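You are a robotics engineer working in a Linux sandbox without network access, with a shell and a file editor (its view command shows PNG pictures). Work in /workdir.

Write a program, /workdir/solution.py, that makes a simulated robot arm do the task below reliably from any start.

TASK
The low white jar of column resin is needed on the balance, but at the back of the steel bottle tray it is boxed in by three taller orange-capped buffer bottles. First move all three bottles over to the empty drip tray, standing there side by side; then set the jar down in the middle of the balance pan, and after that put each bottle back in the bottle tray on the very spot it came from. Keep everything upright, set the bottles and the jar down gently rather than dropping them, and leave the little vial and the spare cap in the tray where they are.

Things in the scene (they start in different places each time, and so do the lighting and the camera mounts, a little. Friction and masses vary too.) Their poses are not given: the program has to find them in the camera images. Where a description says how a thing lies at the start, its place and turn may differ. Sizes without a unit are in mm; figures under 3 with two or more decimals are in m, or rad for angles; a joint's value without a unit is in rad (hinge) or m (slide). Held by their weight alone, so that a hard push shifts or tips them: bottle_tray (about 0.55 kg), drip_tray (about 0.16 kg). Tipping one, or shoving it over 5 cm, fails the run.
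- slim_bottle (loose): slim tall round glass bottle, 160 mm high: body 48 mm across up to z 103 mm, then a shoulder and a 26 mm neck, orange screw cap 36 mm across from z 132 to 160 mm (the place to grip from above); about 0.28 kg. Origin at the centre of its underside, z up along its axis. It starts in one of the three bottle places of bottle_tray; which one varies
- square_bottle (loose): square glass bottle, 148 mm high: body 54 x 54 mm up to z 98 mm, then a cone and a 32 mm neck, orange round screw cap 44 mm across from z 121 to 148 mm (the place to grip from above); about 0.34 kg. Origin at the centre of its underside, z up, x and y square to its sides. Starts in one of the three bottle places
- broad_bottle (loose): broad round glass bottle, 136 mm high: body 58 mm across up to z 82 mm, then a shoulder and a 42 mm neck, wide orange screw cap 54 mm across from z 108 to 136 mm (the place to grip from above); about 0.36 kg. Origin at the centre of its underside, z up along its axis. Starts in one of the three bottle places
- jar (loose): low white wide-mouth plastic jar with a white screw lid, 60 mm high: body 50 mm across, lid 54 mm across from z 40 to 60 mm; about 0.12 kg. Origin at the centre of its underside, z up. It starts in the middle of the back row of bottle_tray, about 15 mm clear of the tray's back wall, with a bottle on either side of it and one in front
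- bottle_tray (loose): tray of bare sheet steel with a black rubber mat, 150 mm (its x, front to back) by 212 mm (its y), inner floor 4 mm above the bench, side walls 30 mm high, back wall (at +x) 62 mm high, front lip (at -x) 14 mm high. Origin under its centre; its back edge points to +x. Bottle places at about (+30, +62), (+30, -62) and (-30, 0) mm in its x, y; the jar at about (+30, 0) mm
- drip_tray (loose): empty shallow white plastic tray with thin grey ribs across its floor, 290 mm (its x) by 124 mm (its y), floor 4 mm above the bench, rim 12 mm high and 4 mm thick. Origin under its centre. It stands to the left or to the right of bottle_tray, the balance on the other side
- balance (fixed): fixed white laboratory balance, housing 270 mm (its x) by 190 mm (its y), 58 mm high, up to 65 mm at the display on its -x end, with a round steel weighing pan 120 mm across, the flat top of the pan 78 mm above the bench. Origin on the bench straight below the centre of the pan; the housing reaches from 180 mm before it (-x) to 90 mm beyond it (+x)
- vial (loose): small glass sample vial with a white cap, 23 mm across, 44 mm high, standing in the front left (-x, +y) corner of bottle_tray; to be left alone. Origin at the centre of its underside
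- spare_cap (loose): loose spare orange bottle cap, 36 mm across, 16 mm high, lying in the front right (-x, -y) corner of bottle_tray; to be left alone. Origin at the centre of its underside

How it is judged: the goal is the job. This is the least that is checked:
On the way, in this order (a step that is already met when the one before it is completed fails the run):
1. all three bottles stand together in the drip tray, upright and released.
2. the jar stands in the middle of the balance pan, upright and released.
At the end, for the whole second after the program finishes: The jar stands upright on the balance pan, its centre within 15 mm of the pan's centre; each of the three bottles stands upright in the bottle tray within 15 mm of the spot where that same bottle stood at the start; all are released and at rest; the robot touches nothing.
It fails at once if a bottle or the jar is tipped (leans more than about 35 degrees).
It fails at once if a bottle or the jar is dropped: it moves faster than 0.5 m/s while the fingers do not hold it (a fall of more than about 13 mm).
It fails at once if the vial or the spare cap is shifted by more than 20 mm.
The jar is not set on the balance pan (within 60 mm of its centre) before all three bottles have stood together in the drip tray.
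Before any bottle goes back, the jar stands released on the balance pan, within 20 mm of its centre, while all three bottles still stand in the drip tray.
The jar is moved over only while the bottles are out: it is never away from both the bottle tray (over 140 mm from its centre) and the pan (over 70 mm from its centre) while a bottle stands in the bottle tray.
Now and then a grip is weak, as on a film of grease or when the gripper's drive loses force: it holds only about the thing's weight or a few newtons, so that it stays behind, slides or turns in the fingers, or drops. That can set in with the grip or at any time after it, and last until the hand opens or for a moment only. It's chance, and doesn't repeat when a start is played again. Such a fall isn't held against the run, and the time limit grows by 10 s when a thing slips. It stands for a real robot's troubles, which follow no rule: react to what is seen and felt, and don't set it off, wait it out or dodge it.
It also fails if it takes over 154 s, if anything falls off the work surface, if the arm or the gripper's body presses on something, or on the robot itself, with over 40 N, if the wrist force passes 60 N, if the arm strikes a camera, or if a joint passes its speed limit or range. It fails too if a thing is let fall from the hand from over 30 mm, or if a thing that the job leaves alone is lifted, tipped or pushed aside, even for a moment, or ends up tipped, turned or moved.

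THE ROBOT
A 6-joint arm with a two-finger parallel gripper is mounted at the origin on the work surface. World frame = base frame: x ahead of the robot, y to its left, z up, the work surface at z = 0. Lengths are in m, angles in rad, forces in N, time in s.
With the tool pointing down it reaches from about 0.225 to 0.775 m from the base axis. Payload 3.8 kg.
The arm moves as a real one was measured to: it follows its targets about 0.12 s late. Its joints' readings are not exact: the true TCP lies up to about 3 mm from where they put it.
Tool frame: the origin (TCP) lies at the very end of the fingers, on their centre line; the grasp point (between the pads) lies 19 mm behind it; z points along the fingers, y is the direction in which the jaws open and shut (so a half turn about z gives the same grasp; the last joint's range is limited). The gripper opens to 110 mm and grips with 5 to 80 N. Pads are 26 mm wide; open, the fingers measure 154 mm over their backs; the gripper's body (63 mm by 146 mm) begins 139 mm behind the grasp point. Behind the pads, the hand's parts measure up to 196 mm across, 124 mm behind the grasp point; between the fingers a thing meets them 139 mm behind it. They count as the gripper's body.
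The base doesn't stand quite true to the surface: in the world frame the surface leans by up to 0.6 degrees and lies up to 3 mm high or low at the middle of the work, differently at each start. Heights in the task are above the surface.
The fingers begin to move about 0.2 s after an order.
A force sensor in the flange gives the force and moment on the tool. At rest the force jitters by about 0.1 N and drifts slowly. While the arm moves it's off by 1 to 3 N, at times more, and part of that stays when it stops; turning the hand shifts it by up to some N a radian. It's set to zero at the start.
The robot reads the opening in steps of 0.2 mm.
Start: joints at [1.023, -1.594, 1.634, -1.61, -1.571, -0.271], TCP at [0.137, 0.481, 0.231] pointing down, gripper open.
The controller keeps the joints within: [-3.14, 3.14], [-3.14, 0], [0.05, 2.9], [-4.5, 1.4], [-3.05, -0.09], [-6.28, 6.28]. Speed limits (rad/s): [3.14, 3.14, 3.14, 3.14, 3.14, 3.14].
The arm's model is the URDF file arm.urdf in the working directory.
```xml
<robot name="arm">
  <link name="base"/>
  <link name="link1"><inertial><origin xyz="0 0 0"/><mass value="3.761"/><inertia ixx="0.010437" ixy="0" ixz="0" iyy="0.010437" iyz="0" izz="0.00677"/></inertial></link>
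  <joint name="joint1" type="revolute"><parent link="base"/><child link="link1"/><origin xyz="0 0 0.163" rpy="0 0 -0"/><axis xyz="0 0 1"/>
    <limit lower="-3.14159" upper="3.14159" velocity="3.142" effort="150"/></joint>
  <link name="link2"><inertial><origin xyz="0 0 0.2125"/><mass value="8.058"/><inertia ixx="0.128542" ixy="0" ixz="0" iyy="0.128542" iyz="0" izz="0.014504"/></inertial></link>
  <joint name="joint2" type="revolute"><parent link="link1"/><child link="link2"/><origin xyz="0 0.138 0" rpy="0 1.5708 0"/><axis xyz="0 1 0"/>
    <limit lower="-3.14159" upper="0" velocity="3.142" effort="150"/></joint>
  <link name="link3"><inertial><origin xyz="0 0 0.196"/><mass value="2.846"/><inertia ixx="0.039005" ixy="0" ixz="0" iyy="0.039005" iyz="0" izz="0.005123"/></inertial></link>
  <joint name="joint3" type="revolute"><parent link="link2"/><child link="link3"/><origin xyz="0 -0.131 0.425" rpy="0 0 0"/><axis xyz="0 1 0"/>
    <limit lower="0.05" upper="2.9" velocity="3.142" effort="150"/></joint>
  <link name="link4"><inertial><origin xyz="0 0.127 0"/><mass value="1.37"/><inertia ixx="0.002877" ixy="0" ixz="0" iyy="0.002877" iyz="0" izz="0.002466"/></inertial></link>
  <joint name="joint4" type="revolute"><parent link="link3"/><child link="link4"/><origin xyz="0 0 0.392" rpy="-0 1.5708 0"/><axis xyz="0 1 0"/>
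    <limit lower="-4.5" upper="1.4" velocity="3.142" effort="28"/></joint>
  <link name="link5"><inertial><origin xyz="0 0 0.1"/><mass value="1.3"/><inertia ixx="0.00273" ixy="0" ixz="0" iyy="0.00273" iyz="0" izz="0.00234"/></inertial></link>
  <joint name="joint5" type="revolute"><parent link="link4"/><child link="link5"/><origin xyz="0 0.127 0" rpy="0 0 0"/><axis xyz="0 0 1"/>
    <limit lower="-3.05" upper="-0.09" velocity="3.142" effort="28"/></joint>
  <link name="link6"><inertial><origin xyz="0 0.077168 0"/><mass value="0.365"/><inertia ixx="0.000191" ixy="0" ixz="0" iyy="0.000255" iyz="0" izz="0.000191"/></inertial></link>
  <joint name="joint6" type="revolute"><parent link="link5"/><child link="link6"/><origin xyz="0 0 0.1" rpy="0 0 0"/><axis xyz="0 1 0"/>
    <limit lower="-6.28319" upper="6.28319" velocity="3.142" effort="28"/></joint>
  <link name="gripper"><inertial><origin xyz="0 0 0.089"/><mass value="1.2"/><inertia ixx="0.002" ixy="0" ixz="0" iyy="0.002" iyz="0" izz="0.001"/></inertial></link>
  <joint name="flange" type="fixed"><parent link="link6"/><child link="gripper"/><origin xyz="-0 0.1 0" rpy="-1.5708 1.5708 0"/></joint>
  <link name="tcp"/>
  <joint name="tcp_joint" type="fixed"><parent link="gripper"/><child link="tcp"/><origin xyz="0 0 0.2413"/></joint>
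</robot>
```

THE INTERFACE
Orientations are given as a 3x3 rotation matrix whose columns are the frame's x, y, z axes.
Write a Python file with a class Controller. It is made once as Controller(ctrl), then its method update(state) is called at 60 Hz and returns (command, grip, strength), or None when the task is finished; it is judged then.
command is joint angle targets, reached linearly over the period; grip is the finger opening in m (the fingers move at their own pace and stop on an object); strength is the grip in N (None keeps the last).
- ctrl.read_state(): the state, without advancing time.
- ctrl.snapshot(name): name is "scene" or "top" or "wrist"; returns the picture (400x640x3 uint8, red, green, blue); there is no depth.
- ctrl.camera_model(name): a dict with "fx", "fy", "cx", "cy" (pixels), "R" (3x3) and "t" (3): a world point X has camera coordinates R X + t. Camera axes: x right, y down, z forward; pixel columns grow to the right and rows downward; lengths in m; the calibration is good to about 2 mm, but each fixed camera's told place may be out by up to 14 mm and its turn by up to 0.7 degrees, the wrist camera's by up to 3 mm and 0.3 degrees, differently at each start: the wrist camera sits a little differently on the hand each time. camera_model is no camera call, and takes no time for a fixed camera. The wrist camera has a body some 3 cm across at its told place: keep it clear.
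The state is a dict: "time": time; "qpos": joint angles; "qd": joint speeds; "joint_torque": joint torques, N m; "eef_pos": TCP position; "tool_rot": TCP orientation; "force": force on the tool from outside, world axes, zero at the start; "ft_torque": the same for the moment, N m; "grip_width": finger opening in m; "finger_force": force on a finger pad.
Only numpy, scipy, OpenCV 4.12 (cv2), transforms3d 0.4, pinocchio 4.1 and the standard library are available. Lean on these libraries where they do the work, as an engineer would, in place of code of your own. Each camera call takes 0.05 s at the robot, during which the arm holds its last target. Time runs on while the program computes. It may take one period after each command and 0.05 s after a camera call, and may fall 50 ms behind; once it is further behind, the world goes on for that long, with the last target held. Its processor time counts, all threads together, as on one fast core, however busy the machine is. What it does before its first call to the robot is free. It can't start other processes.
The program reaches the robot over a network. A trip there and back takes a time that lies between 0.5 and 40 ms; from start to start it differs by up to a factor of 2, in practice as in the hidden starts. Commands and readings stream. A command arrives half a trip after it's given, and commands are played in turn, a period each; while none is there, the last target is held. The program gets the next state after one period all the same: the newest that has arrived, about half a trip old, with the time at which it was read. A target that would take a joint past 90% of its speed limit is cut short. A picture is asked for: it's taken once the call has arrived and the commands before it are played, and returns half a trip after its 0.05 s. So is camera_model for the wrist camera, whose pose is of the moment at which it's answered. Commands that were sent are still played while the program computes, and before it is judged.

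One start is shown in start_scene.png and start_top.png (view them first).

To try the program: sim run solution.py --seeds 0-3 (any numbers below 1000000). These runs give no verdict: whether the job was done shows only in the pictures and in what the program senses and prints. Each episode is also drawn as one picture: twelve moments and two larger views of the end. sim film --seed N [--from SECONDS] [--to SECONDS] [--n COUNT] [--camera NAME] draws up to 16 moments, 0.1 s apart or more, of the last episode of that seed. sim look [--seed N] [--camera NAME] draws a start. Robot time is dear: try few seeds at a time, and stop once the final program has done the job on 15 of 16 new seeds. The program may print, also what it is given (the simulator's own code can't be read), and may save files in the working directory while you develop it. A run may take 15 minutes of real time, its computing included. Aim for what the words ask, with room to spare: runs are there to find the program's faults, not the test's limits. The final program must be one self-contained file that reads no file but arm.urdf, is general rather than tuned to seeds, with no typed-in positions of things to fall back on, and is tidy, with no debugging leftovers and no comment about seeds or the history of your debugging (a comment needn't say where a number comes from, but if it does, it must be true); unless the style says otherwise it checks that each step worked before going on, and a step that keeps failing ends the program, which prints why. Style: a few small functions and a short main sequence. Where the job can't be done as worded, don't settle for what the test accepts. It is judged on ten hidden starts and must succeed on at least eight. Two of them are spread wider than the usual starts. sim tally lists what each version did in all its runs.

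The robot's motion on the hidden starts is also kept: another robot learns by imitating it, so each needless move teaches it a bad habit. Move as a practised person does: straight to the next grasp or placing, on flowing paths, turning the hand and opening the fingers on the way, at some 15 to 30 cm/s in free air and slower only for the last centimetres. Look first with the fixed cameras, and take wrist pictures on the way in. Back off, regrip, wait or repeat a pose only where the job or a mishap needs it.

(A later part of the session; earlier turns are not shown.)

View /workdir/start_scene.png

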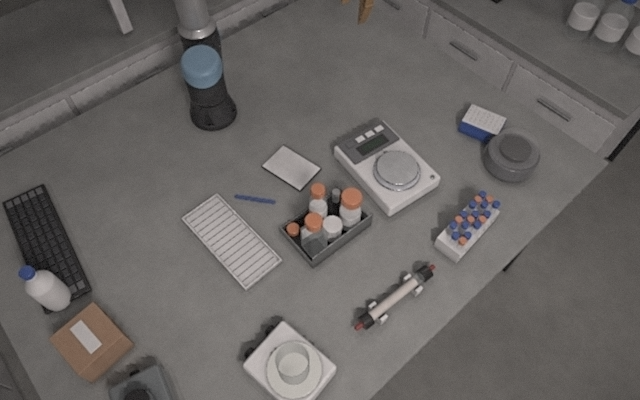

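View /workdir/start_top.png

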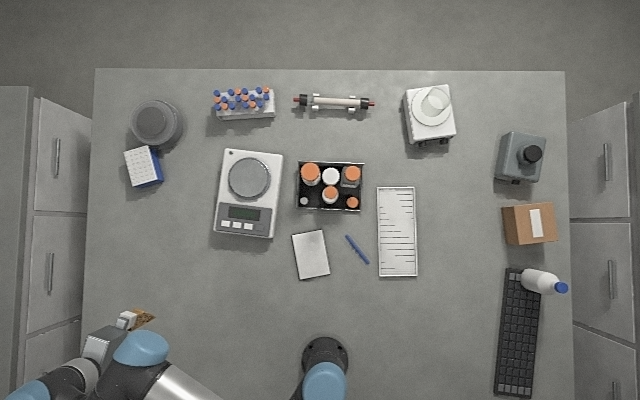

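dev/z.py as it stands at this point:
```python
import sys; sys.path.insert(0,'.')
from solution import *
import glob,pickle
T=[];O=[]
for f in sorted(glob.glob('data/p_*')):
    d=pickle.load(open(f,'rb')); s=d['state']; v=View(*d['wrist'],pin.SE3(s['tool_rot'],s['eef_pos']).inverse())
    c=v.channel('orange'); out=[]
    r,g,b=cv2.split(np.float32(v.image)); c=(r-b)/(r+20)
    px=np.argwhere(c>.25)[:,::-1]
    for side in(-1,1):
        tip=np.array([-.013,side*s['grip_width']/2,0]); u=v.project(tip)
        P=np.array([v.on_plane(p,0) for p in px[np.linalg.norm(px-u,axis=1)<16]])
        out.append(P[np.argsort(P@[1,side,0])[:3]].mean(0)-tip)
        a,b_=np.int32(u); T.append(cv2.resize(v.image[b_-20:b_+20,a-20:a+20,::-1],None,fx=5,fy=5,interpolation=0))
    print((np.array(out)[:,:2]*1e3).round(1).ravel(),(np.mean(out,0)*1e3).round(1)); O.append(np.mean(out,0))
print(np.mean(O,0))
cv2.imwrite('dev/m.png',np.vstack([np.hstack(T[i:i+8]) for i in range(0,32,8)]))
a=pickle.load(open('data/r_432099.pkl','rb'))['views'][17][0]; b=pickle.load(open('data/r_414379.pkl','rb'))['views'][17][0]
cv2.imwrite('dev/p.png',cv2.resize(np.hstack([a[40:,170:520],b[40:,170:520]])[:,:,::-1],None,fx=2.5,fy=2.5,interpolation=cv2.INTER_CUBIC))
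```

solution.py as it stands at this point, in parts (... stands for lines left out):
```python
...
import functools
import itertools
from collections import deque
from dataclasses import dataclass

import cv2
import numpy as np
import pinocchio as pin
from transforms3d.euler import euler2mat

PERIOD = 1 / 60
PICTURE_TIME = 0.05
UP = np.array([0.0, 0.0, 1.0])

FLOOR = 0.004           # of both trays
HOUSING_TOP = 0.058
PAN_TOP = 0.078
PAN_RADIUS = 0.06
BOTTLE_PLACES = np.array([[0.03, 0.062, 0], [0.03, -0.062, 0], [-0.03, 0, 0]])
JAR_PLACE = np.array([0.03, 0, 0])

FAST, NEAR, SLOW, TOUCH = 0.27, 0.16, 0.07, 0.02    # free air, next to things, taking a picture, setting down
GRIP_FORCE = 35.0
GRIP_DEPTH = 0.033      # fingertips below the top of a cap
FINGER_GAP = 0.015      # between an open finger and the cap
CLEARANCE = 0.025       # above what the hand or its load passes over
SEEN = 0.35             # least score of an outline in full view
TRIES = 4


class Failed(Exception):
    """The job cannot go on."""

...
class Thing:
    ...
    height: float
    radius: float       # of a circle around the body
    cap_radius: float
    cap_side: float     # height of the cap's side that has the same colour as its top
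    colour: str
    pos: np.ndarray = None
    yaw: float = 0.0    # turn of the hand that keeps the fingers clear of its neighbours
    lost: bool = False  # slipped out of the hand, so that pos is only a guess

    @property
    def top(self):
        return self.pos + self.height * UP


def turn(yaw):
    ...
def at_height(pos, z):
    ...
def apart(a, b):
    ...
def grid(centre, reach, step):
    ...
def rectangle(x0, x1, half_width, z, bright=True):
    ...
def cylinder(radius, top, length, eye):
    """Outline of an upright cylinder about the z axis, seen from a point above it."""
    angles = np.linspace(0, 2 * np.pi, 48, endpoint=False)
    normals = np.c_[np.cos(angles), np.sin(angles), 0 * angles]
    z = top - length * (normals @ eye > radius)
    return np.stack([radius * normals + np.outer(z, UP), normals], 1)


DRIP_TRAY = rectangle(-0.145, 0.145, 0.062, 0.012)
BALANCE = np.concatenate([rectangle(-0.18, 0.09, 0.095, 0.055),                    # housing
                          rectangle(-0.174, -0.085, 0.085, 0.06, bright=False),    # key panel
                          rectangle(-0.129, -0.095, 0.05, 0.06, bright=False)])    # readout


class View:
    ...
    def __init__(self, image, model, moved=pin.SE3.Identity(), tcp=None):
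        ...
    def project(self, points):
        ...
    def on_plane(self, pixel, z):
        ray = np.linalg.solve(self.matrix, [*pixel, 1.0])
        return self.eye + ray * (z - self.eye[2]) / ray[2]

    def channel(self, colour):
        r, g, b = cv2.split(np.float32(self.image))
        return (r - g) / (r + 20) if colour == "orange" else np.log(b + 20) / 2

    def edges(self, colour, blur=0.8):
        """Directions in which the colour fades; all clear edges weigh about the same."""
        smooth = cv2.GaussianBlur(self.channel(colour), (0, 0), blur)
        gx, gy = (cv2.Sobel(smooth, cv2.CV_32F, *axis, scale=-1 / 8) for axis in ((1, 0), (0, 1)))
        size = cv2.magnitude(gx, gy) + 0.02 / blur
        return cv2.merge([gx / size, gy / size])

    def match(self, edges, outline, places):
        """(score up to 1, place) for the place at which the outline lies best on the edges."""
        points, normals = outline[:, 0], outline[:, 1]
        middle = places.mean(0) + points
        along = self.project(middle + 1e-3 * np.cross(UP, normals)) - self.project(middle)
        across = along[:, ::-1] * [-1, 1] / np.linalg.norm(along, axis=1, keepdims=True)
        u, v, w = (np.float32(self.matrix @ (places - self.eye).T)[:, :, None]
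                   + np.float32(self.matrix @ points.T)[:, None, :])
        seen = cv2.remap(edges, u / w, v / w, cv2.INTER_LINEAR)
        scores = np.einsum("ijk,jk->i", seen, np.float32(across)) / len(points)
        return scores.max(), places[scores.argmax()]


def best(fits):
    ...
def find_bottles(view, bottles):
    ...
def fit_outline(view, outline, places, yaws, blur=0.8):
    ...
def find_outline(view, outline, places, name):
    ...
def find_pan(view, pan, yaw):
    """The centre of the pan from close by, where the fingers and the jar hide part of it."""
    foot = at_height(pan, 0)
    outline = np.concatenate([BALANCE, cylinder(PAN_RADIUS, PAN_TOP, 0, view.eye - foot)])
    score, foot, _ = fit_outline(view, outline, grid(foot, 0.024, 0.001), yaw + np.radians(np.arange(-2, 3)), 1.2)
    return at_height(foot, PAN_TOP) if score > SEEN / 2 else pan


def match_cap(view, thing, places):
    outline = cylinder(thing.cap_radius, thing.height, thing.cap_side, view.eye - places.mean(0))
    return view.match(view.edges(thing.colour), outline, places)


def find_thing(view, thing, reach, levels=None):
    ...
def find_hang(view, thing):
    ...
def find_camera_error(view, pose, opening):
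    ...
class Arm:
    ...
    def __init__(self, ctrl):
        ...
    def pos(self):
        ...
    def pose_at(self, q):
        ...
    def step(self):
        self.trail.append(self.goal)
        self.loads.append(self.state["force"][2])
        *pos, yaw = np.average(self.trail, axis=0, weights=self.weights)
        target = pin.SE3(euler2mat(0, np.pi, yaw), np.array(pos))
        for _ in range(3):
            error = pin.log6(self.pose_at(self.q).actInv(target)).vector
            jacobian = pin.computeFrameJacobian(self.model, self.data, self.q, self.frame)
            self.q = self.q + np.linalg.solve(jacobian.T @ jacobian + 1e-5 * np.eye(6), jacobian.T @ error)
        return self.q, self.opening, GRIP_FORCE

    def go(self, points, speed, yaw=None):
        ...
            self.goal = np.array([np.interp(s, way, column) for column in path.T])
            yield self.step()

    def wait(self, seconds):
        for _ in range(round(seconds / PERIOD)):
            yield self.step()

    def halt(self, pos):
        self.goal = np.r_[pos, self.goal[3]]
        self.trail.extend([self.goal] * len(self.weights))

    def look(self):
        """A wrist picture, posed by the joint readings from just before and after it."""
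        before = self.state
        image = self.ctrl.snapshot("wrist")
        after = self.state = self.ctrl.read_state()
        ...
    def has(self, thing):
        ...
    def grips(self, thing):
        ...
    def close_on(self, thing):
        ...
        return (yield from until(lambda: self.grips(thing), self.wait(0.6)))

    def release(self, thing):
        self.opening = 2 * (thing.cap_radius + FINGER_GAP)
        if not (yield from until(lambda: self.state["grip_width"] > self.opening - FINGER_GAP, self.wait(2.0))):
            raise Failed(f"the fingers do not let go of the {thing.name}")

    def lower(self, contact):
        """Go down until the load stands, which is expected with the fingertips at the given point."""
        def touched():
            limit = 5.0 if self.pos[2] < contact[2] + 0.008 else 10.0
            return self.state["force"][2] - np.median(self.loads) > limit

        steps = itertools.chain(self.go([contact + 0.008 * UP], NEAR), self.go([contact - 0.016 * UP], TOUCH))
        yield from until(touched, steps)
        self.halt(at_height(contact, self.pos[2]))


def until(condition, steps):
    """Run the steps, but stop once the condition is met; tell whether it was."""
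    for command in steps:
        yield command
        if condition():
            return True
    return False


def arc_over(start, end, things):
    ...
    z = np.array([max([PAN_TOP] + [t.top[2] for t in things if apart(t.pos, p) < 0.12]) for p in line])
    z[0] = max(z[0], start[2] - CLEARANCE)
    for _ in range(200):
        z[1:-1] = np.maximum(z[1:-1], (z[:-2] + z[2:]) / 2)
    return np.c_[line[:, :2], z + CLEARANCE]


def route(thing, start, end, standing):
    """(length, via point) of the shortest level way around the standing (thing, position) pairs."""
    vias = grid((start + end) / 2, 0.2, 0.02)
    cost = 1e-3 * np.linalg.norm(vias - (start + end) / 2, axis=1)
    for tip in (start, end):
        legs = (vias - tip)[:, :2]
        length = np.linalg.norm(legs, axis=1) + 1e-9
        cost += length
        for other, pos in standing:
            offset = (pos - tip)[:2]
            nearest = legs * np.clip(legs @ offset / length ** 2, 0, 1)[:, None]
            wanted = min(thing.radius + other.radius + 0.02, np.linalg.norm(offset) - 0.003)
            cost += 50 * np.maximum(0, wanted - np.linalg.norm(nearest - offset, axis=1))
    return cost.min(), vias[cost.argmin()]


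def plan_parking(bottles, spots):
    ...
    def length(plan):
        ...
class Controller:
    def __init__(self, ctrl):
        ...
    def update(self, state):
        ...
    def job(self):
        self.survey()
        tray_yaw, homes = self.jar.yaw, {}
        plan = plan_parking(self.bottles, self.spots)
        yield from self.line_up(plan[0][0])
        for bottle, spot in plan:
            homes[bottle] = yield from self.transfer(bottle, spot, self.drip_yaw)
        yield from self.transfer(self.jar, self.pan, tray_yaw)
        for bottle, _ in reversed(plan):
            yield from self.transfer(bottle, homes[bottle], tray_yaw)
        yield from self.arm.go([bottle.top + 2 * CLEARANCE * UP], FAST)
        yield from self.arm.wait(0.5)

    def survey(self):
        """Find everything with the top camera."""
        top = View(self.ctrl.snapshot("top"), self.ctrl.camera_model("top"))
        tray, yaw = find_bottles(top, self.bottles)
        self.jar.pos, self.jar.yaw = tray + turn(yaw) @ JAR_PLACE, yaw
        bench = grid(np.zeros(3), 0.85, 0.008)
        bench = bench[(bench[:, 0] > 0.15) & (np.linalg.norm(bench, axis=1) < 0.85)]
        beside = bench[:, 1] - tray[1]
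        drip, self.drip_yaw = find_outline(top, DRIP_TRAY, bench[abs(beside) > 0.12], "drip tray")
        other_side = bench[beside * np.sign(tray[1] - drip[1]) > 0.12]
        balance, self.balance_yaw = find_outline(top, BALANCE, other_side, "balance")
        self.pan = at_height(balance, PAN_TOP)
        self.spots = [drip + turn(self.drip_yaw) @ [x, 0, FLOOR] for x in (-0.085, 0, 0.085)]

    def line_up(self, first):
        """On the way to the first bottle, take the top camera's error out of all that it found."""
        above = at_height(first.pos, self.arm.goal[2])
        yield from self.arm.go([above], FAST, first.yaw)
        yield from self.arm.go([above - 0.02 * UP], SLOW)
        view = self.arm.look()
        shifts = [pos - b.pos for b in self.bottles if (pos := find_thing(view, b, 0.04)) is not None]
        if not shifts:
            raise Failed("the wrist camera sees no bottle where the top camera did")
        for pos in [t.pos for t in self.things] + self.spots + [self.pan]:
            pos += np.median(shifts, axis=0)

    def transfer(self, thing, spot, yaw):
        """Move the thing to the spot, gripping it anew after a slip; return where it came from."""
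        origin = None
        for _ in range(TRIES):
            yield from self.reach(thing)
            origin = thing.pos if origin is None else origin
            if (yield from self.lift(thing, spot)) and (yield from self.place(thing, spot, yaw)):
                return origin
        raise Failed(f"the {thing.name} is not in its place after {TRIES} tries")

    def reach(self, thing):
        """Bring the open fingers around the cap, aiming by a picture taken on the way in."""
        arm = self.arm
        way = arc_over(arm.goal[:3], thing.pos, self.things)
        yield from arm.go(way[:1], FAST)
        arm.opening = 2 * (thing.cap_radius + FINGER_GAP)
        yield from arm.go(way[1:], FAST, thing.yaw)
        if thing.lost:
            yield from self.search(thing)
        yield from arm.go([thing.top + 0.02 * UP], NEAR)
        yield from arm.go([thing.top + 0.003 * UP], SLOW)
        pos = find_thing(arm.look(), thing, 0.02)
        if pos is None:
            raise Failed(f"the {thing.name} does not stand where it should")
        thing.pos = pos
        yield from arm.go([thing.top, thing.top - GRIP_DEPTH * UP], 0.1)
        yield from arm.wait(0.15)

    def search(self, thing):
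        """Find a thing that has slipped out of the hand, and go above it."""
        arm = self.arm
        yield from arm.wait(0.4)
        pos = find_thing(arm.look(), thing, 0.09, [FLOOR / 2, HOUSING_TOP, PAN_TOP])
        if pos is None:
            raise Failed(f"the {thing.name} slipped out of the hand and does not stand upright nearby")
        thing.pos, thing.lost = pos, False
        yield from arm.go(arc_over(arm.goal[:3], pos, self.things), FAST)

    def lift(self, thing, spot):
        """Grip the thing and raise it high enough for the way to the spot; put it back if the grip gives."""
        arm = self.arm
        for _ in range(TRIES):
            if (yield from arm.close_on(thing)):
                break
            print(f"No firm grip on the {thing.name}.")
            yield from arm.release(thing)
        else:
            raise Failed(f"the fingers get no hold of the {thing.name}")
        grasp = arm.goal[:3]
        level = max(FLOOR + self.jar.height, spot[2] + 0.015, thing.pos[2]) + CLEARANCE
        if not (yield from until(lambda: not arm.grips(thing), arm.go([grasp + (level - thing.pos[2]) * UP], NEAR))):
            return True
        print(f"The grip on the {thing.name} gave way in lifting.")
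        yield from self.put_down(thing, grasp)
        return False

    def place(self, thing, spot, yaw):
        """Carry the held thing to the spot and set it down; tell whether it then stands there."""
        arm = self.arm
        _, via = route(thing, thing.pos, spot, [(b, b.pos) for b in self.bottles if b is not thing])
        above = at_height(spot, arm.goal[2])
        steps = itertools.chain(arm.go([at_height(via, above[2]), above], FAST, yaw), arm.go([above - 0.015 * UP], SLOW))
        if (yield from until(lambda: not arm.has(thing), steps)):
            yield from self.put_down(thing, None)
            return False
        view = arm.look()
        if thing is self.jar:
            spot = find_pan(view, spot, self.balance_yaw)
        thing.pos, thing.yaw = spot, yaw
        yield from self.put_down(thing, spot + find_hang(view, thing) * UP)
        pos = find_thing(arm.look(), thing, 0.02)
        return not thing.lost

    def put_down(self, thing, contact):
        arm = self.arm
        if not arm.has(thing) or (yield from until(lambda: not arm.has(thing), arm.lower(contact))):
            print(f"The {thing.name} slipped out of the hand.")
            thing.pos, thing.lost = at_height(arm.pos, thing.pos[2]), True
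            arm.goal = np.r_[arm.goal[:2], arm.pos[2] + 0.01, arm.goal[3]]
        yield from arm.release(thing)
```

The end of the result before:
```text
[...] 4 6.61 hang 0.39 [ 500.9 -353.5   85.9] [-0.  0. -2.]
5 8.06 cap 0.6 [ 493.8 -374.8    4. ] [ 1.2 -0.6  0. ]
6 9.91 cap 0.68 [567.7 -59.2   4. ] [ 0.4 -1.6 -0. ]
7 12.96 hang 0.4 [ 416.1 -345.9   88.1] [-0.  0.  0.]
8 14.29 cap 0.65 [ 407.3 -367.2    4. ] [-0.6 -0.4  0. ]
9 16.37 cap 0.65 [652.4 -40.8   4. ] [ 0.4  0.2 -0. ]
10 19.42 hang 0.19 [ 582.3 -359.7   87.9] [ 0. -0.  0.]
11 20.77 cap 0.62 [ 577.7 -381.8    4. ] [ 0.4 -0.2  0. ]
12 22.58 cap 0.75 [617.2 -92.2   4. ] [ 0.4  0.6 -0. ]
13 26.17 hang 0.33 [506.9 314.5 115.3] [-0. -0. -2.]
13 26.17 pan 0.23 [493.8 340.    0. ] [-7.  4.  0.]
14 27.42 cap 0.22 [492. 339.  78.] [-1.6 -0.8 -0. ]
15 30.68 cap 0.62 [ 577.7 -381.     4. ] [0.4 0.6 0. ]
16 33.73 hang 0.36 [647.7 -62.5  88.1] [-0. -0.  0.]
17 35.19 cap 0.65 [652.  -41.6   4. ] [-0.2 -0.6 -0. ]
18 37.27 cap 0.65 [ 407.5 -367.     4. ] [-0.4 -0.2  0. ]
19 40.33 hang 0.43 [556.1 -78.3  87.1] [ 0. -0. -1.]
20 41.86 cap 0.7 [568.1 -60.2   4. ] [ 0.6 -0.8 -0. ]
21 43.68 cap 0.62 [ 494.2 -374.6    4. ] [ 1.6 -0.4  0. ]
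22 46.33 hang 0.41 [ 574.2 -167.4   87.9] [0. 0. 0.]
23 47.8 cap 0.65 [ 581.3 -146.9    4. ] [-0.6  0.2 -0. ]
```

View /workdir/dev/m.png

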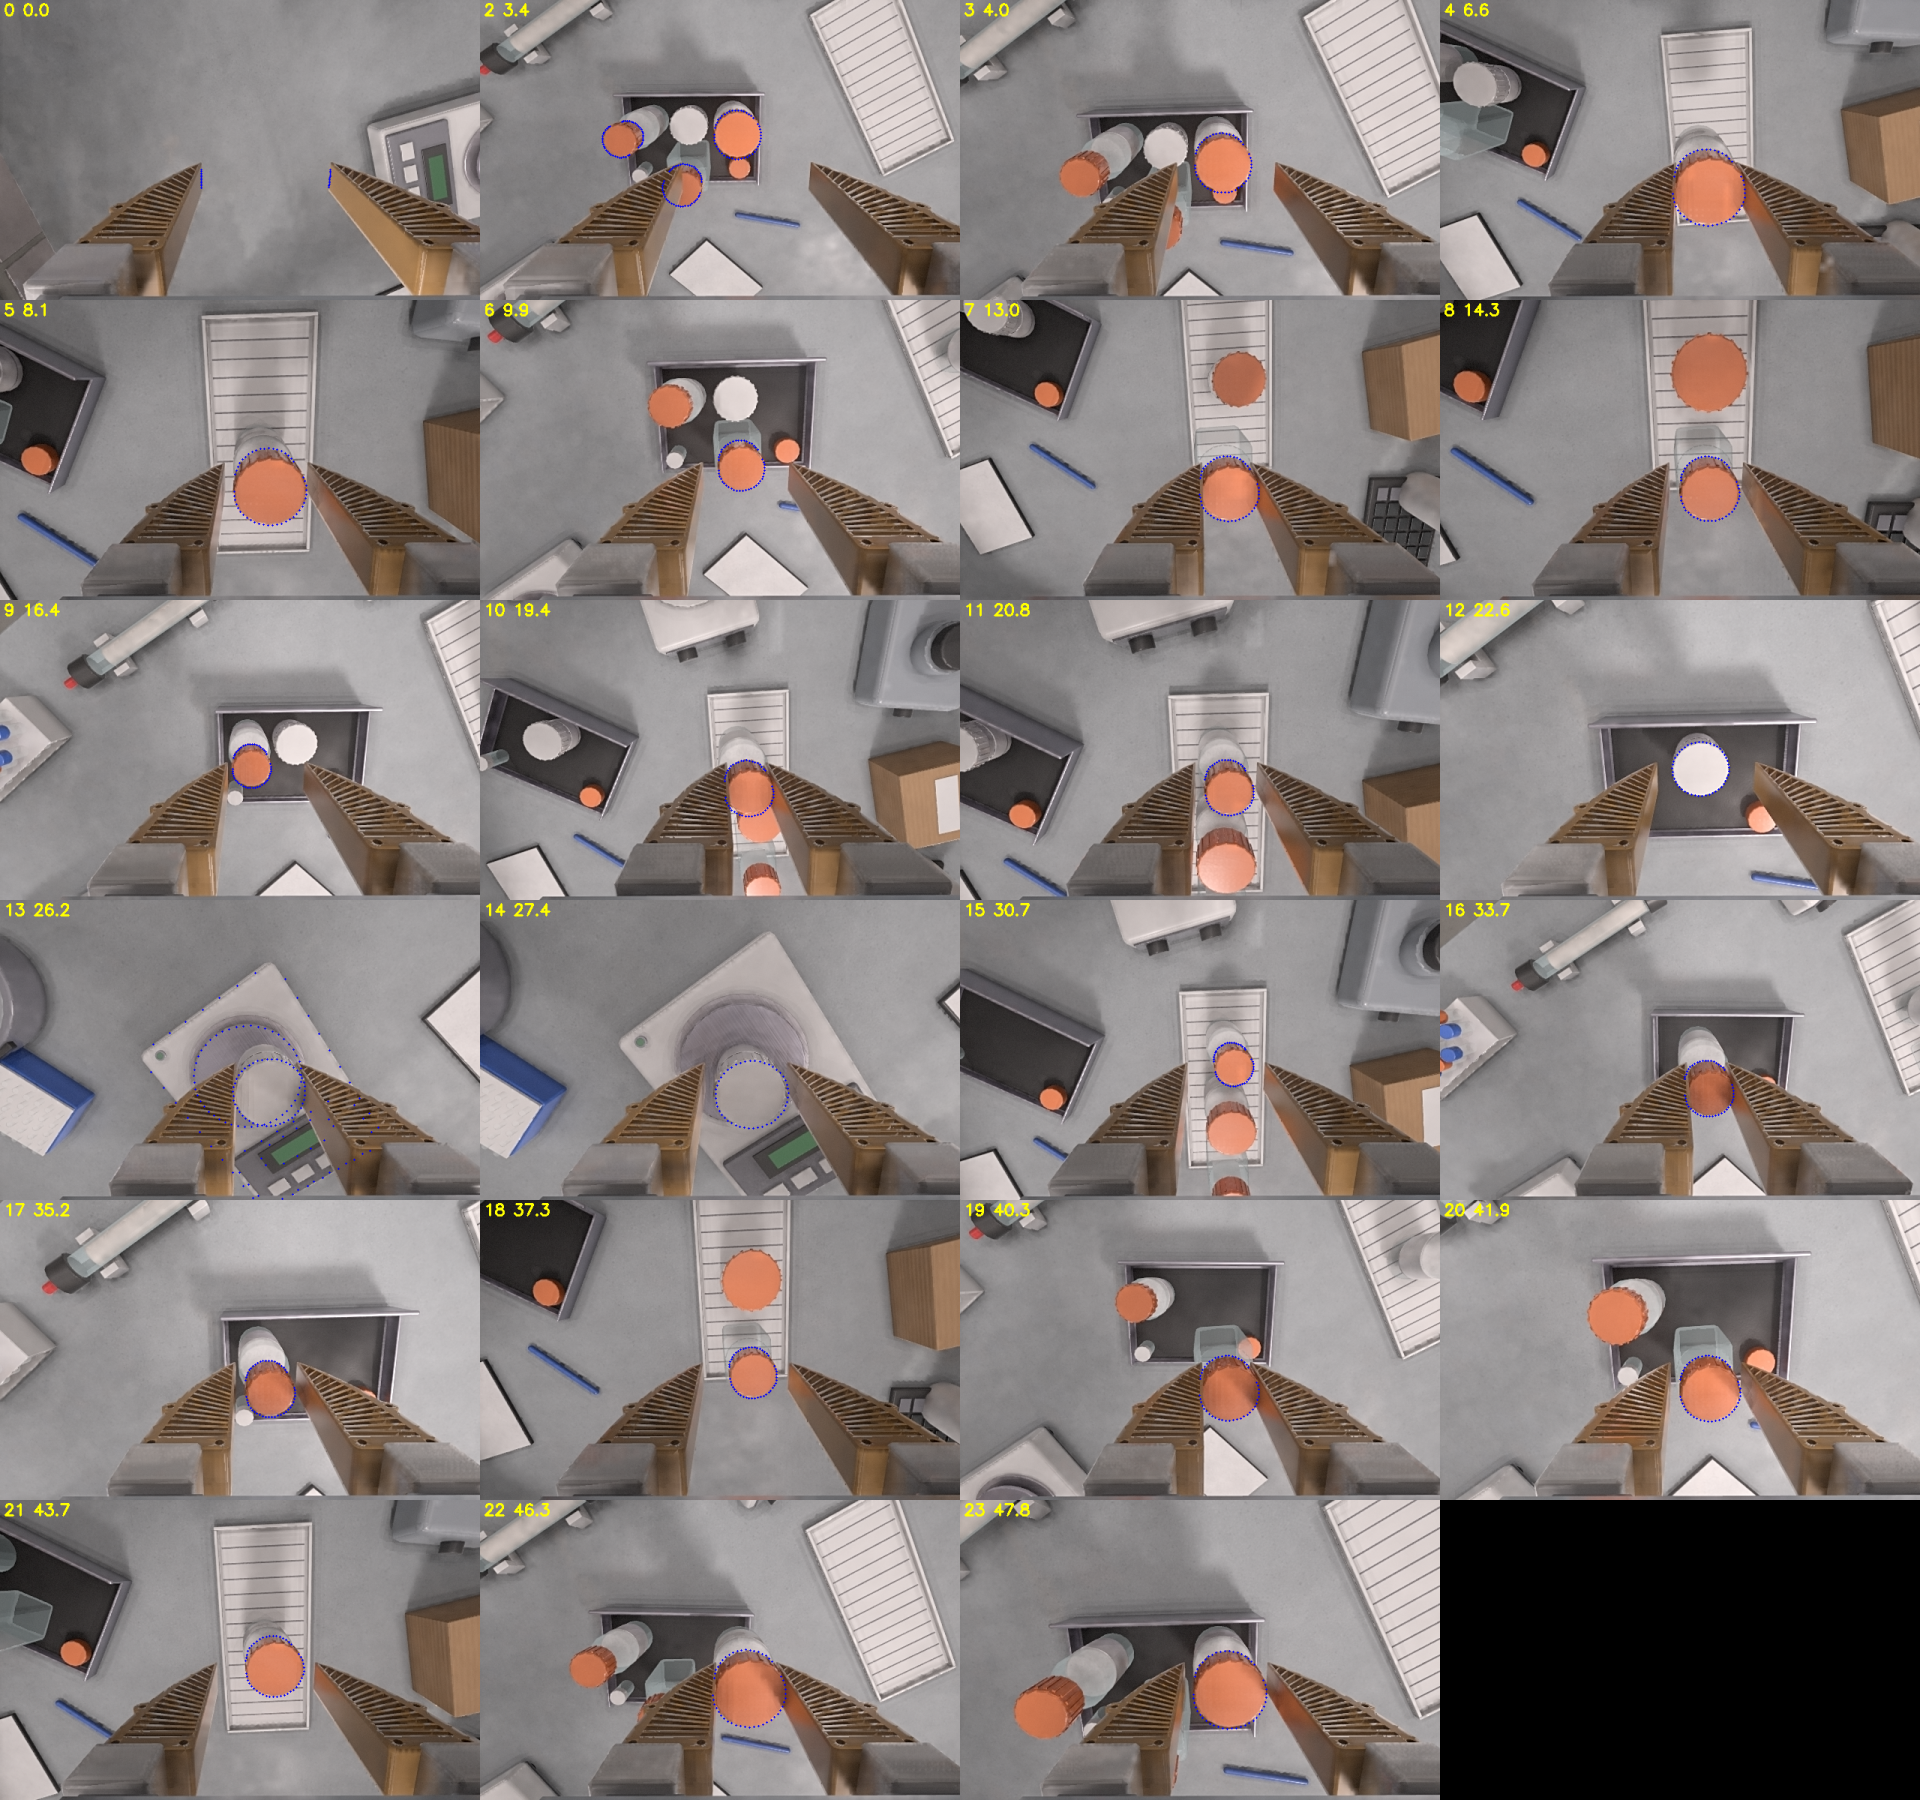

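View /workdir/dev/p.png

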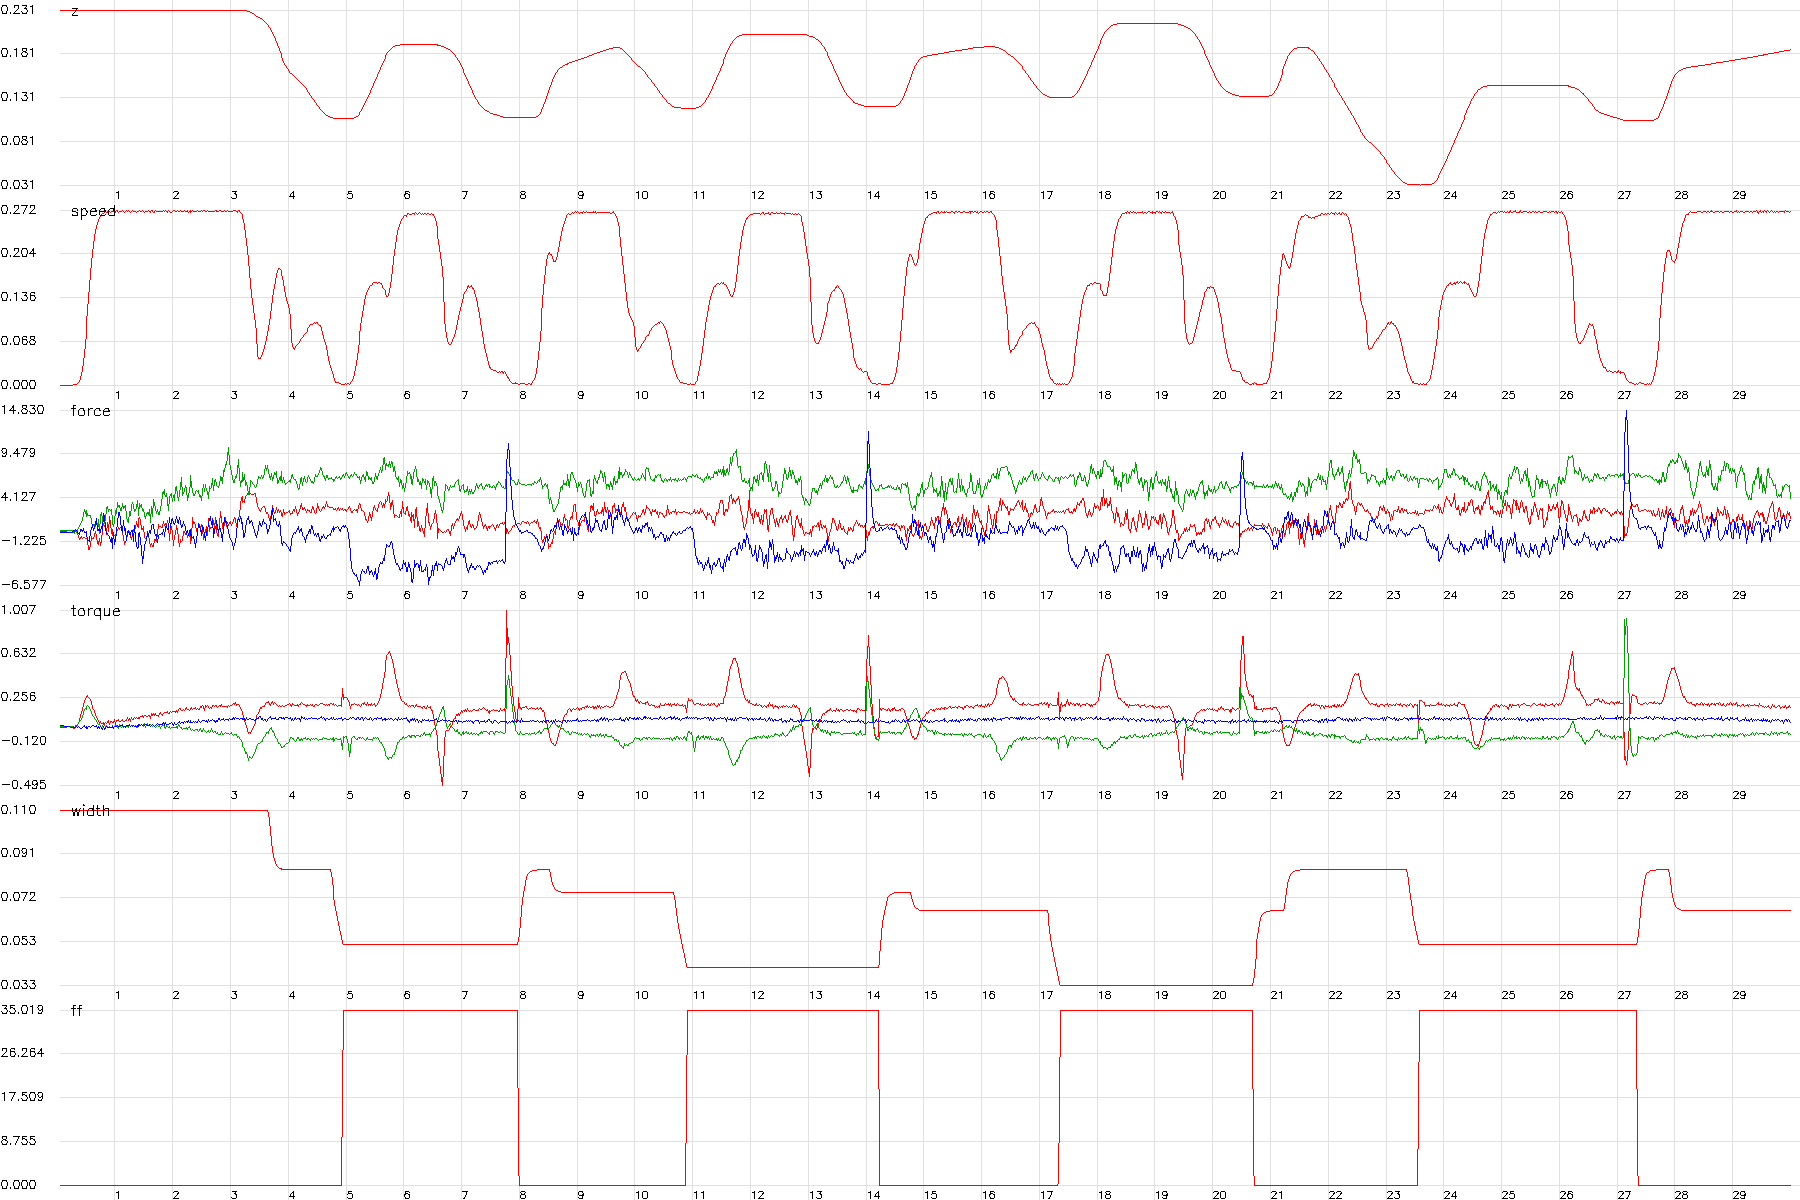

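```bash
cd /workdir; cat > dev/z.py <<'E'
import sys; sys.path.insert(0,'.')
from solution import *
import pickle
J=Thing('j',.06,.027,.027,0,'white')
def sc(v,e,o,places):
    p,n=o[:,0],o[:,1]; m=places.mean(0)+p
    al=v.project(m+1e-3*np.cross(UP,n))-v.project(m); al/=np.linalg.norm(al,axis=1,keepdims=True); ac=al[:,::-1]*[-1,1]
    s=cv2.remap(e,np.float32(v.project(places[:,None]+p)),None,1)
    a,b=(s*ac).sum(2),(s*al).sum(2)
    return a.mean(1),abs(a).mean(1),(abs(a)-abs(b)).mean(1)
for f,ns in [('414379',(12,14)),('420815',(12,14)),('423077',(14,)),('414213',(14,))]:
    L=pickle.load(open(f'data/r_{f}.pkl','rb'))
    for n in ns:
        v=View.__new__(View); v.image,v.matrix,v.eye,_=L['views'][n]
        c=[x for x in L['fits'] if x[0]==n][0][2]; P=grid(c,.08,.001); near=np.linalg.norm(P-c,axis=1)<.005
        for blur,fl in((.8,.025),(.8,.008),(.8,.004)):
            sm=cv2.GaussianBlur(v.channel('white'),(0,0),blur); g=np.dstack([cv2.Sobel(sm,5,*a,scale=-1/8) for a in((1,0),(0,1))]); e=g/(np.linalg.norm(g,axis=2,keepdims=True)+fl)
            print(f,n,fl,[('%.2f/%.2f'%(s[near].max(),s[~near].max()),((P[s.argmax()]-c)[:2]*1e3).round().tolist()) for s in sc(v,e,cylinder(.027,.06,0,v.eye-c),P)])
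E
python3 dev/z.py
```

```text
414379 12 0.025 [('0.75/0.33', [1.0, 0.0]), ('0.75/0.52', [1.0, 0.0]), ('0.61/0.32', [2.0, 0.0])]
414379 12 0.008 [('0.87/0.37', [1.0, 0.0]), ('0.87/0.63', [1.0, 0.0]), ('0.71/0.41', [2.0, 0.0])]
414379 12 0.004 [('0.91/0.36', [1.0, 0.0]), ('0.91/0.67', [1.0, 0.0]), ('0.74/0.47', [2.0, 0.0])]
414379 14 0.025 [('0.24/0.26', [-7.0, 14.0]), ('0.40/0.46', [-35.0, 67.0]), ('0.29/0.24', [-1.0, 1.0])]
414379 14 0.008 [('0.34/0.34', [0.0, -2.0]), ('0.57/0.59', [-35.0, 67.0]), ('0.39/0.28', [-1.0, 1.0])]
414379 14 0.004 [('0.39/0.39', [0.0, -2.0]), ('0.65/0.65', [-35.0, 67.0]), ('0.43/0.33', [-1.0, 1.0])]
420815 12 0.025 [('0.72/0.33', [0.0, 0.0]), ('0.72/0.50', [0.0, 0.0]), ('0.53/0.28', [0.0, 0.0])]
420815 12 0.008 [('0.84/0.36', [0.0, 0.0]), ('0.84/0.62', [0.0, 0.0]), ('0.61/0.35', [0.0, 0.0])]
420815 12 0.004 [('0.88/0.39', [0.0, 0.0]), ('0.88/0.67', [0.0, 0.0]), ('0.63/0.41', [0.0, 0.0])]
420815 14 0.025 [('0.19/0.23', [61.0, -41.0]), ('0.43/0.46', [-10.0, 69.0]), ('0.30/0.24', [-1.0, 1.0])]
420815 14 0.008 [('0.26/0.35', [61.0, -41.0]), ('0.59/0.60', [-10.0, 69.0]), ('0.41/0.35', [-1.0, 1.0])]
420815 14 0.004 [('0.29/0.42', [61.0, -41.0]), ('0.66/0.65', [0.0, 0.0]), ('0.46/0.40', [-1.0, 1.0])]
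423077 14 0.025 [('0.48/0.24', [2.0, 2.0]), ('0.51/0.42', [2.0, 2.0]), ('0.33/0.19', [3.0, 2.0])]
423077 14 0.008 [('0.59/0.32', [2.0, 2.0]), ('0.65/0.56', [2.0, 2.0]), ('0.43/0.27', [3.0, 2.0])]
423077 14 0.004 [('0.65/0.37', [1.0, 1.0]), ('0.70/0.62', [2.0, 2.0]), ('0.47/0.33', [3.0, 2.0])]
414213 14 0.025 [('0.21/0.24', [-9.0, 27.0]), ('0.32/0.42', [17.0, 72.0]), ('0.19/0.21', [17.0, 72.0])]
414213 14 0.008 [('0.32/0.33', [-9.0, 27.0]), ('0.49/0.56', [17.0, 72.0]), ('0.27/0.29', [17.0, 72.0])]
414213 14 0.004 [('0.39/0.36', [-2.0, -1.0]), ('0.57/0.64', [17.0, 72.0]), ('0.32/0.32', [17.0, 72.0])]
```

```bash
cd /workdir; python3 - <<'E'
s=open('solution.py').read()
def rep(a,b):
    global s
    assert s.count(a)==1,a
    s=s.replace(a,b)
def cut(a,b,new):
    global s
    s=s[:s.index(a)]+new+(s[s.index(b):] if b else '')
rep('def edges(self, colour, blur=0.8):','def edges(self, colour, blur=0.8, faint=0.02):')
rep('all clear edges weigh about the same','all edges stronger than faint weigh about the same')
rep('+ 0.02 / blur','+ faint / blur')
rep('def match(self, edges, outline, places):','def match(self, edges, outline, places, either_side=False):')
rep('''        scores = np.einsum("ijk,jk->i", seen, np.float32(across)) / len(points)
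''','''        (nx, ny), gx, gy = np.float32(across.T), seen[..., 0], seen[..., 1]
        scores = gx * nx + gy * ny
        if either_side:
            scores = np.abs(scores) - np.abs(gx * ny - gy * nx)
        scores = scores.mean(1)
''')
rep('''    return view.match(view.edges(thing.colour), outline, places)
''','''    if thing.colour == "white":     # may be brighter or darker than what lies behind it
        return view.match(view.edges("white", faint=0.005), outline, places, either_side=True)
    return view.match(view.edges(thing.colour), outline, places)
''')
rep('score > SEEN / 2 else pan','score > SEEN / 3 else pan')
rep('''        return self.q, self.opening''','''        if np.linalg.norm(error) > 0.005:
            raise Failed("the way leads out of the arm's reach")
        return self.q, self.opening''')
rep('''    def halt(self, pos):
        self.goal = np.r_[pos, self.goal[3]]
        self.trail.extend([self.goal] * len(self.weights))
''','''    def halt(self, z):
        """Stop going up or down at once."""
        self.goal = np.r_[self.goal[:2], z, self.goal[3]]
        self.trail.extend([np.r_[x, y, z, yaw] for x, y, _, yaw in self.trail])

    def pressed(self, limit=10.0):
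        return self.state["force"][2] - np.median(self.loads) > limit
''')
rep('< 0.009','< 0.007')
cut('    def lower(self','def until(','''    def lower(self, thing, contact, speed):
        """Go down until the thing stands, which is expected with the fingertips at the contact point."""
        def done():
            gap = self.pos[2] - contact[2]
            if not self.grips(thing) and (gap < -0.002 or not self.has(thing)):
                return True     # a weak grip passes no force on
            return self.pressed(5.0 if gap < 0.008 else 10.0)

        yield from until(done, self.go([contact + 0.008 * UP], speed), self.go([contact - 0.02 * UP], TOUCH))
        self.halt(self.pos[2])


''')
rep('''def until(condition, steps):''','''def until(condition, *steps):''')
rep('for command in steps:','for command in itertools.chain(*steps):')
rep('''def route(''','''def free_yaw(thing, obstacles):
    """The smallest turn of the hand that gives the open fingers room among the obstacle points."""
    def room(yaw):
        fingers = thing.pos + np.outer([-1, 1], turn(yaw)[:, 1]) * (thing.cap_radius + FINGER_GAP)
        return min(cdist(fingers[:, :2], obstacles[:, :2]).min(), CLEARANCE)

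    return max(thing.yaw + np.radians([0, 30, -30, 60, -60, 90]), key=room)


def route(''')
rep('from transforms3d','from scipy.spatial.distance import cdist\nfrom transforms3d')
rep('    lost: bool = False  # slipped out of the hand, so that pos is only a guess\n','')
rep('0.27, 0.16, 0.07, 0.02','0.27, 0.16, 0.06, 0.02')
rep('DRIP_TRAY = ','BOTTLE_TRAY = rectangle(-0.075, 0.075, 0.106, 0.03)\nDRIP_TRAY = ')
rep('GRIP_FORCE = 35.0\n','REACH = 0.775\nGRIP_FORCE = 35.0\n')
rep('''        self.spots = [drip + turn(self.drip_yaw) @ [x, 0, FLOOR] for x in (-0.085, 0, 0.085)]
''','''        for row in (-0.085, 0, 0.085), (-0.09, -0.015, 0.06):     # the closer row if the tray is far away
            self.spots = [drip + turn(self.drip_yaw) @ [x, 0, FLOOR] for x in row]
            if np.linalg.norm(self.spots[-1]) < REACH:
                break
        self.walls = np.r_[tray + BOTTLE_TRAY[:, 0] @ turn(yaw).T, balance + BALANCE[:, 0] @ turn(self.balance_yaw).T]
''')
rep('self.spots + [self.pan]','self.spots + [self.pan, self.walls]')
rep('''        yield from self.arm.go([bottle.top + 2 * CLEARANCE * UP], FAST)
''','''        yield from self.arm.go([at_height(self.arm.goal, OVERHEAD)], FAST)
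''')
rep('SEEN = 0.35','OVERHEAD = 0.21         # fingertips well above everything\nSEEN = 0.35')
cut('    def transfer(',None,'''    def transfer(self, thing, spot, yaw):
        """Move the thing to the spot, gripping it anew after a slip; return where it came from."""
        yield from self.reach(thing)
        origin = thing.pos
        for _ in range(TRIES):
            in_hand = yield from self.carry(thing, spot, yaw)
            yield from self.arm.release(thing)
            at_hand = in_hand and self.confirm(thing)
            if not at_hand:
                print(f"The {thing.name} slipped out of the hand.")
                yield from self.search(thing)
            if apart(thing.pos, spot) < 0.008:
                return origin
            yield from self.enclose(thing) if at_hand else self.reach(thing)
        raise Failed(f"the {thing.name} is not in its place after {TRIES} tries")

    def reach(self, thing):
        """Bring the open fingers around the cap, aiming by a picture taken on the way in."""
        arm = self.arm
        way = arc_over(arm.goal[:3], thing.pos, self.things)
        yield from arm.go(way[:1], FAST)
        arm.opening = 2 * (thing.cap_radius + FINGER_GAP)
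        yield from arm.go(way[1:], FAST, thing.yaw)
        yield from arm.go([thing.top + 0.018 * UP], NEAR)
        yield from arm.go([thing.top + 0.003 * UP], SLOW)
        thing.pos = find_thing(arm.look(), thing, 0.02)
        if thing.pos is None:
            raise Failed(f"the {thing.name} does not stand where it should")
        yield from arm.go([thing.top], NEAR)
        yield from self.enclose(thing)

    def enclose(self, thing):
        arm = self.arm
        if (yield from until(arm.pressed, arm.go([thing.top - GRIP_DEPTH * UP], 0.1), arm.wait(0.15))):
            raise Failed(f"something is in the way of the fingers at the {thing.name}")

    def carry(self, thing, spot, yaw):
        """Grip the thing and set it on the spot, or back if the grip gives way; tell whether it is still held."""
        arm = self.arm
        grasp = arm.goal[:3]
        if not (yield from arm.close_on(thing)):
            print(f"No firm grip on the {thing.name}.")
            return arm.has(thing)
        z = grasp[2] + CLEARANCE + max(FLOOR + self.jar.height, spot[2] + 0.015, thing.pos[2]) - thing.pos[2]
        if (yield from until(lambda: not arm.grips(thing), arm.go([at_height(grasp, z)], NEAR))):
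            print(f"The grip on the {thing.name} gave way.")
            arm.halt(arm.pos[2])
            yield from arm.lower(thing, grasp, SLOW)
            return arm.has(thing)

        _, via = route(thing, thing.pos, spot, [(b, b.pos) for b in self.bottles if b is not thing])
        across = arm.go([at_height(via, z), at_height(spot, z)], FAST, yaw)
        if not (yield from until(lambda: not arm.has(thing), across, arm.go([at_height(spot, z - 0.018)], SLOW))):
            view = arm.look()
            if thing is self.jar:
                spot[:] = find_pan(view, spot, self.balance_yaw)
            yield from arm.lower(thing, spot + find_hang(view, thing) * UP, NEAR)
        thing.pos, thing.yaw = at_height(arm.pos, spot[2]), arm.goal[3]
        return arm.has(thing)

    def confirm(self, thing):
        """Whether the thing, just let go, stands between the open fingers."""
        pos = find_thing(self.arm.look(), thing, FINGER_GAP)
        if pos is None:
            return thing is self.jar and thing.pos[2] > FLOOR   # on the white balance its lid may not show
        thing.pos = pos
        return True

    def search(self, thing):
        """Find a thing that has slipped out of the hand, from where the fingers do not hide it."""
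        arm = self.arm
        lookout = at_height(thing.pos - turn(arm.goal[3]) @ [0.06, 0, 0], OVERHEAD)
        yield from arm.go([at_height(arm.goal, OVERHEAD), lookout], FAST)
        yield from arm.wait(0.4)
        levels = [FLOOR / 2, HOUSING_TOP, PAN_TOP] if thing is self.jar else [FLOOR / 2]
        for _ in range(TRIES):
            pos = find_thing(arm.look(), thing, 0.09, levels)
            if pos is not None:
                break
            yield from arm.wait(0.5)    # it may still be rocking
        else:
            raise Failed(f"the {thing.name} does not stand upright near where it fell")
        thing.pos = pos
        caps = [t.pos + cylinder(t.cap_radius, t.height, 0, UP)[:, 0] for t in self.things if t is not thing]
        obstacles = np.concatenate([self.walls, *caps])
        thing.yaw = free_yaw(thing, obstacles[obstacles[:, 2] > thing.top[2] - GRIP_DEPTH - 0.005])
''')
open('solution.py','w').write(s)
E
cat > dev/inject.py <<'E'

# test harness: (grip number, seconds after the grip, duration, kind)
_ev=EVENTS; _g={'n':0,'t':None,'on':False}
_u2=Controller.update
def _upd2(self,st):
    shut=self.arm.opening==0.0
    if shut and not _g['on'] and st['finger_force']>10: _g.update(n=_g['n']+1,t=st['time'],on=True)
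    if not shut: _g['on']=False
    r=_u2(self,st)
    for n,a,d,k in _ev:
        if r and _g['on'] and r[1]==0 and n==_g['n'] and a<=st['time']-_g['t']<a+d:
            if k=='weak': r=(r[0],0.0,5.0)
            else: r=(r[0],_g.setdefault(('w',n),st['grip_width'])+.005,r[2])
    return r
Controller.update=_upd2
E
mk(){ (cat solution.py dev/log.py; sed "s/EVENTS/$1/" dev/inject.py) > dev/run_inj.py; }
mk "[(1,0,9,'weak'),(3,0,.7,'open'),(6,0,.7,'open'),(8,.3,9,'weak'),(10,1.0,9,'weak'),(11,1.0,.3,'open')]"; sim run dev/run_inj.py --seeds 5
mk "[(4,1.2,.3,'open'),(6,1.0,.3,'open')]"; sim run dev/run_inj.py --seeds 3
```

```text
seed 5: ran (32.17 s, 0.23 s of it while the program computed)
  peaks (forces smoothed over 0.04 s; joint_speed as a share of its limit): {'wrist_N': 11.55, 'joint_speed': 0.21}
  printed:
    [4.69] The grip on the broad bottle gave way.
    [13.99] The grip on the square bottle gave way.
    [30.73] Traceback (most recent call last):
      File "/workdir/dev/run_inj.py", line 548, in _upd
        try: r=_u(self,st)
               ~~^^^^^^^^^
      File "/workdir/dev/run_inj.py", line 400, in update
        return next(self.steps, None)
      File "/workdir/dev/run_inj.py", line 412, in job
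        yield from self.transfer(self.jar, self.pan, tray_yaw)
      File "/workdir/dev/run_inj.py", line 450, in transfer
        yield from self.reach(thing)
      File "/workdir/dev/run_inj.py", line 473, in reach
        thing.pos = find_thing(arm.look(), thing, 0.02)
                    ~~~~~~~~~~^^^^^^^^^^^^^^^^^^^^^^^^^
      File "/workdir/dev/run_inj.py", line 204, in find_thing
        _, pos = best(match_cap(view, thing, grid(at_height(thing.pos, z), reach, 0.0012))
                 ~~~~^^^^^^^^^^^^^^^^^^^^^^^^^^^^^^^^^^^^^^^^^^^^^^^^^^^^^^^^^^^^^^^^^^^^^
                      for z in levels or [thing.pos[2]])
                      ^^^^^^^^^^^^^^^^^^^^^^^^^^^^^^^^^^
      File "/workdir/dev/run_inj.py", line 147, in best
        return max(fits, key=lambda fit: fit[0])
      File "/workdir/dev/run_inj.py", line 204, in <genexpr>
        _, pos = best(match_cap(view, thing, grid(at_height(thing.pos, z), reach, 0.0012))
                      ~~~~~~~~~^^^^^^^^^^^^^^^^^^^^^^^^^^^^^^^^^^^^^^^^^^^^^^^^^^^^^^^^^^^
      File "/workdir/dev/run_inj.py", line 198, in match_cap
        return view.match(view.edges("white", faint=0.005), outline, places, either_side=True)
               ~~~~~~~~~~^^^^^^^^^^^^^^^^^^^^^^^^^^^^^^^^^^^^^^^^^^^^^^^^^^^^^^^^^^^^^^^^^^^^^
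    TypeError: _match() got an unexpected keyword argument 'either_side'
    
    [30.73] /workdir/data/r_418819.pkl
seed 5 drawn, picture: /workdir/pics/film_23_5.png
1 run
seed 3: ran (28.22 s, 0.2 s of it while the program computed)
  peaks (forces smoothed over 0.04 s; joint_speed as a share of its limit): {'wrist_N': 9.67, 'joint_speed': 0.21}
  printed:
    [26.82] Traceback (most recent call last):
      File "/workdir/dev/run_inj.py", line 548, in _upd
        try: r=_u(self,st)
               ~~^^^^^^^^^
      File "/workdir/dev/run_inj.py", line 400, in update
        return next(self.steps, None)
      File "/workdir/dev/run_inj.py", line 412, in job
        yield from self.transfer(self.jar, self.pan, tray_yaw)
      File "/workdir/dev/run_inj.py", line 450, in transfer
        yield from self.reach(thing)
      File "/workdir/dev/run_inj.py", line 473, in reach
        thing.pos = find_thing(arm.look(), thing, 0.02)
                    ~~~~~~~~~~^^^^^^^^^^^^^^^^^^^^^^^^^
      File "/workdir/dev/run_inj.py", line 204, in find_thing
        _, pos = best(match_cap(view, thing, grid(at_height(thing.pos, z), reach, 0.0012))
                 ~~~~^^^^^^^^^^^^^^^^^^^^^^^^^^^^^^^^^^^^^^^^^^^^^^^^^^^^^^^^^^^^^^^^^^^^^
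                      for z in levels or [thing.pos[2]])
                      ^^^^^^^^^^^^^^^^^^^^^^^^^^^^^^^^^^
      File "/workdir/dev/run_inj.py", line 147, in best
        return max(fits, key=lambda fit: fit[0])
      File "/workdir/dev/run_inj.py", line 204, in <genexpr>
        _, pos = best(match_cap(view, thing, grid(at_height(thing.pos, z), reach, 0.0012))
                      ~~~~~~~~~^^^^^^^^^^^^^^^^^^^^^^^^^^^^^^^^^^^^^^^^^^^^^^^^^^^^^^^^^^^
      File "/workdir/dev/run_inj.py", line 198, in match_cap
        return view.match(view.edges("white", faint=0.005), outline, places, either_side=True)
               ~~~~~~~~~~^^^^^^^^^^^^^^^^^^^^^^^^^^^^^^^^^^^^^^^^^^^^^^^^^^^^^^^^^^^^^^^^^^^^^
    TypeError: _match() got an unexpected keyword argument 'either_side'
    
    [26.82] /workdir/data/r_423077.pkl
seed 3 drawn, picture: /workdir/pics/film_24_3.png
1 run
```

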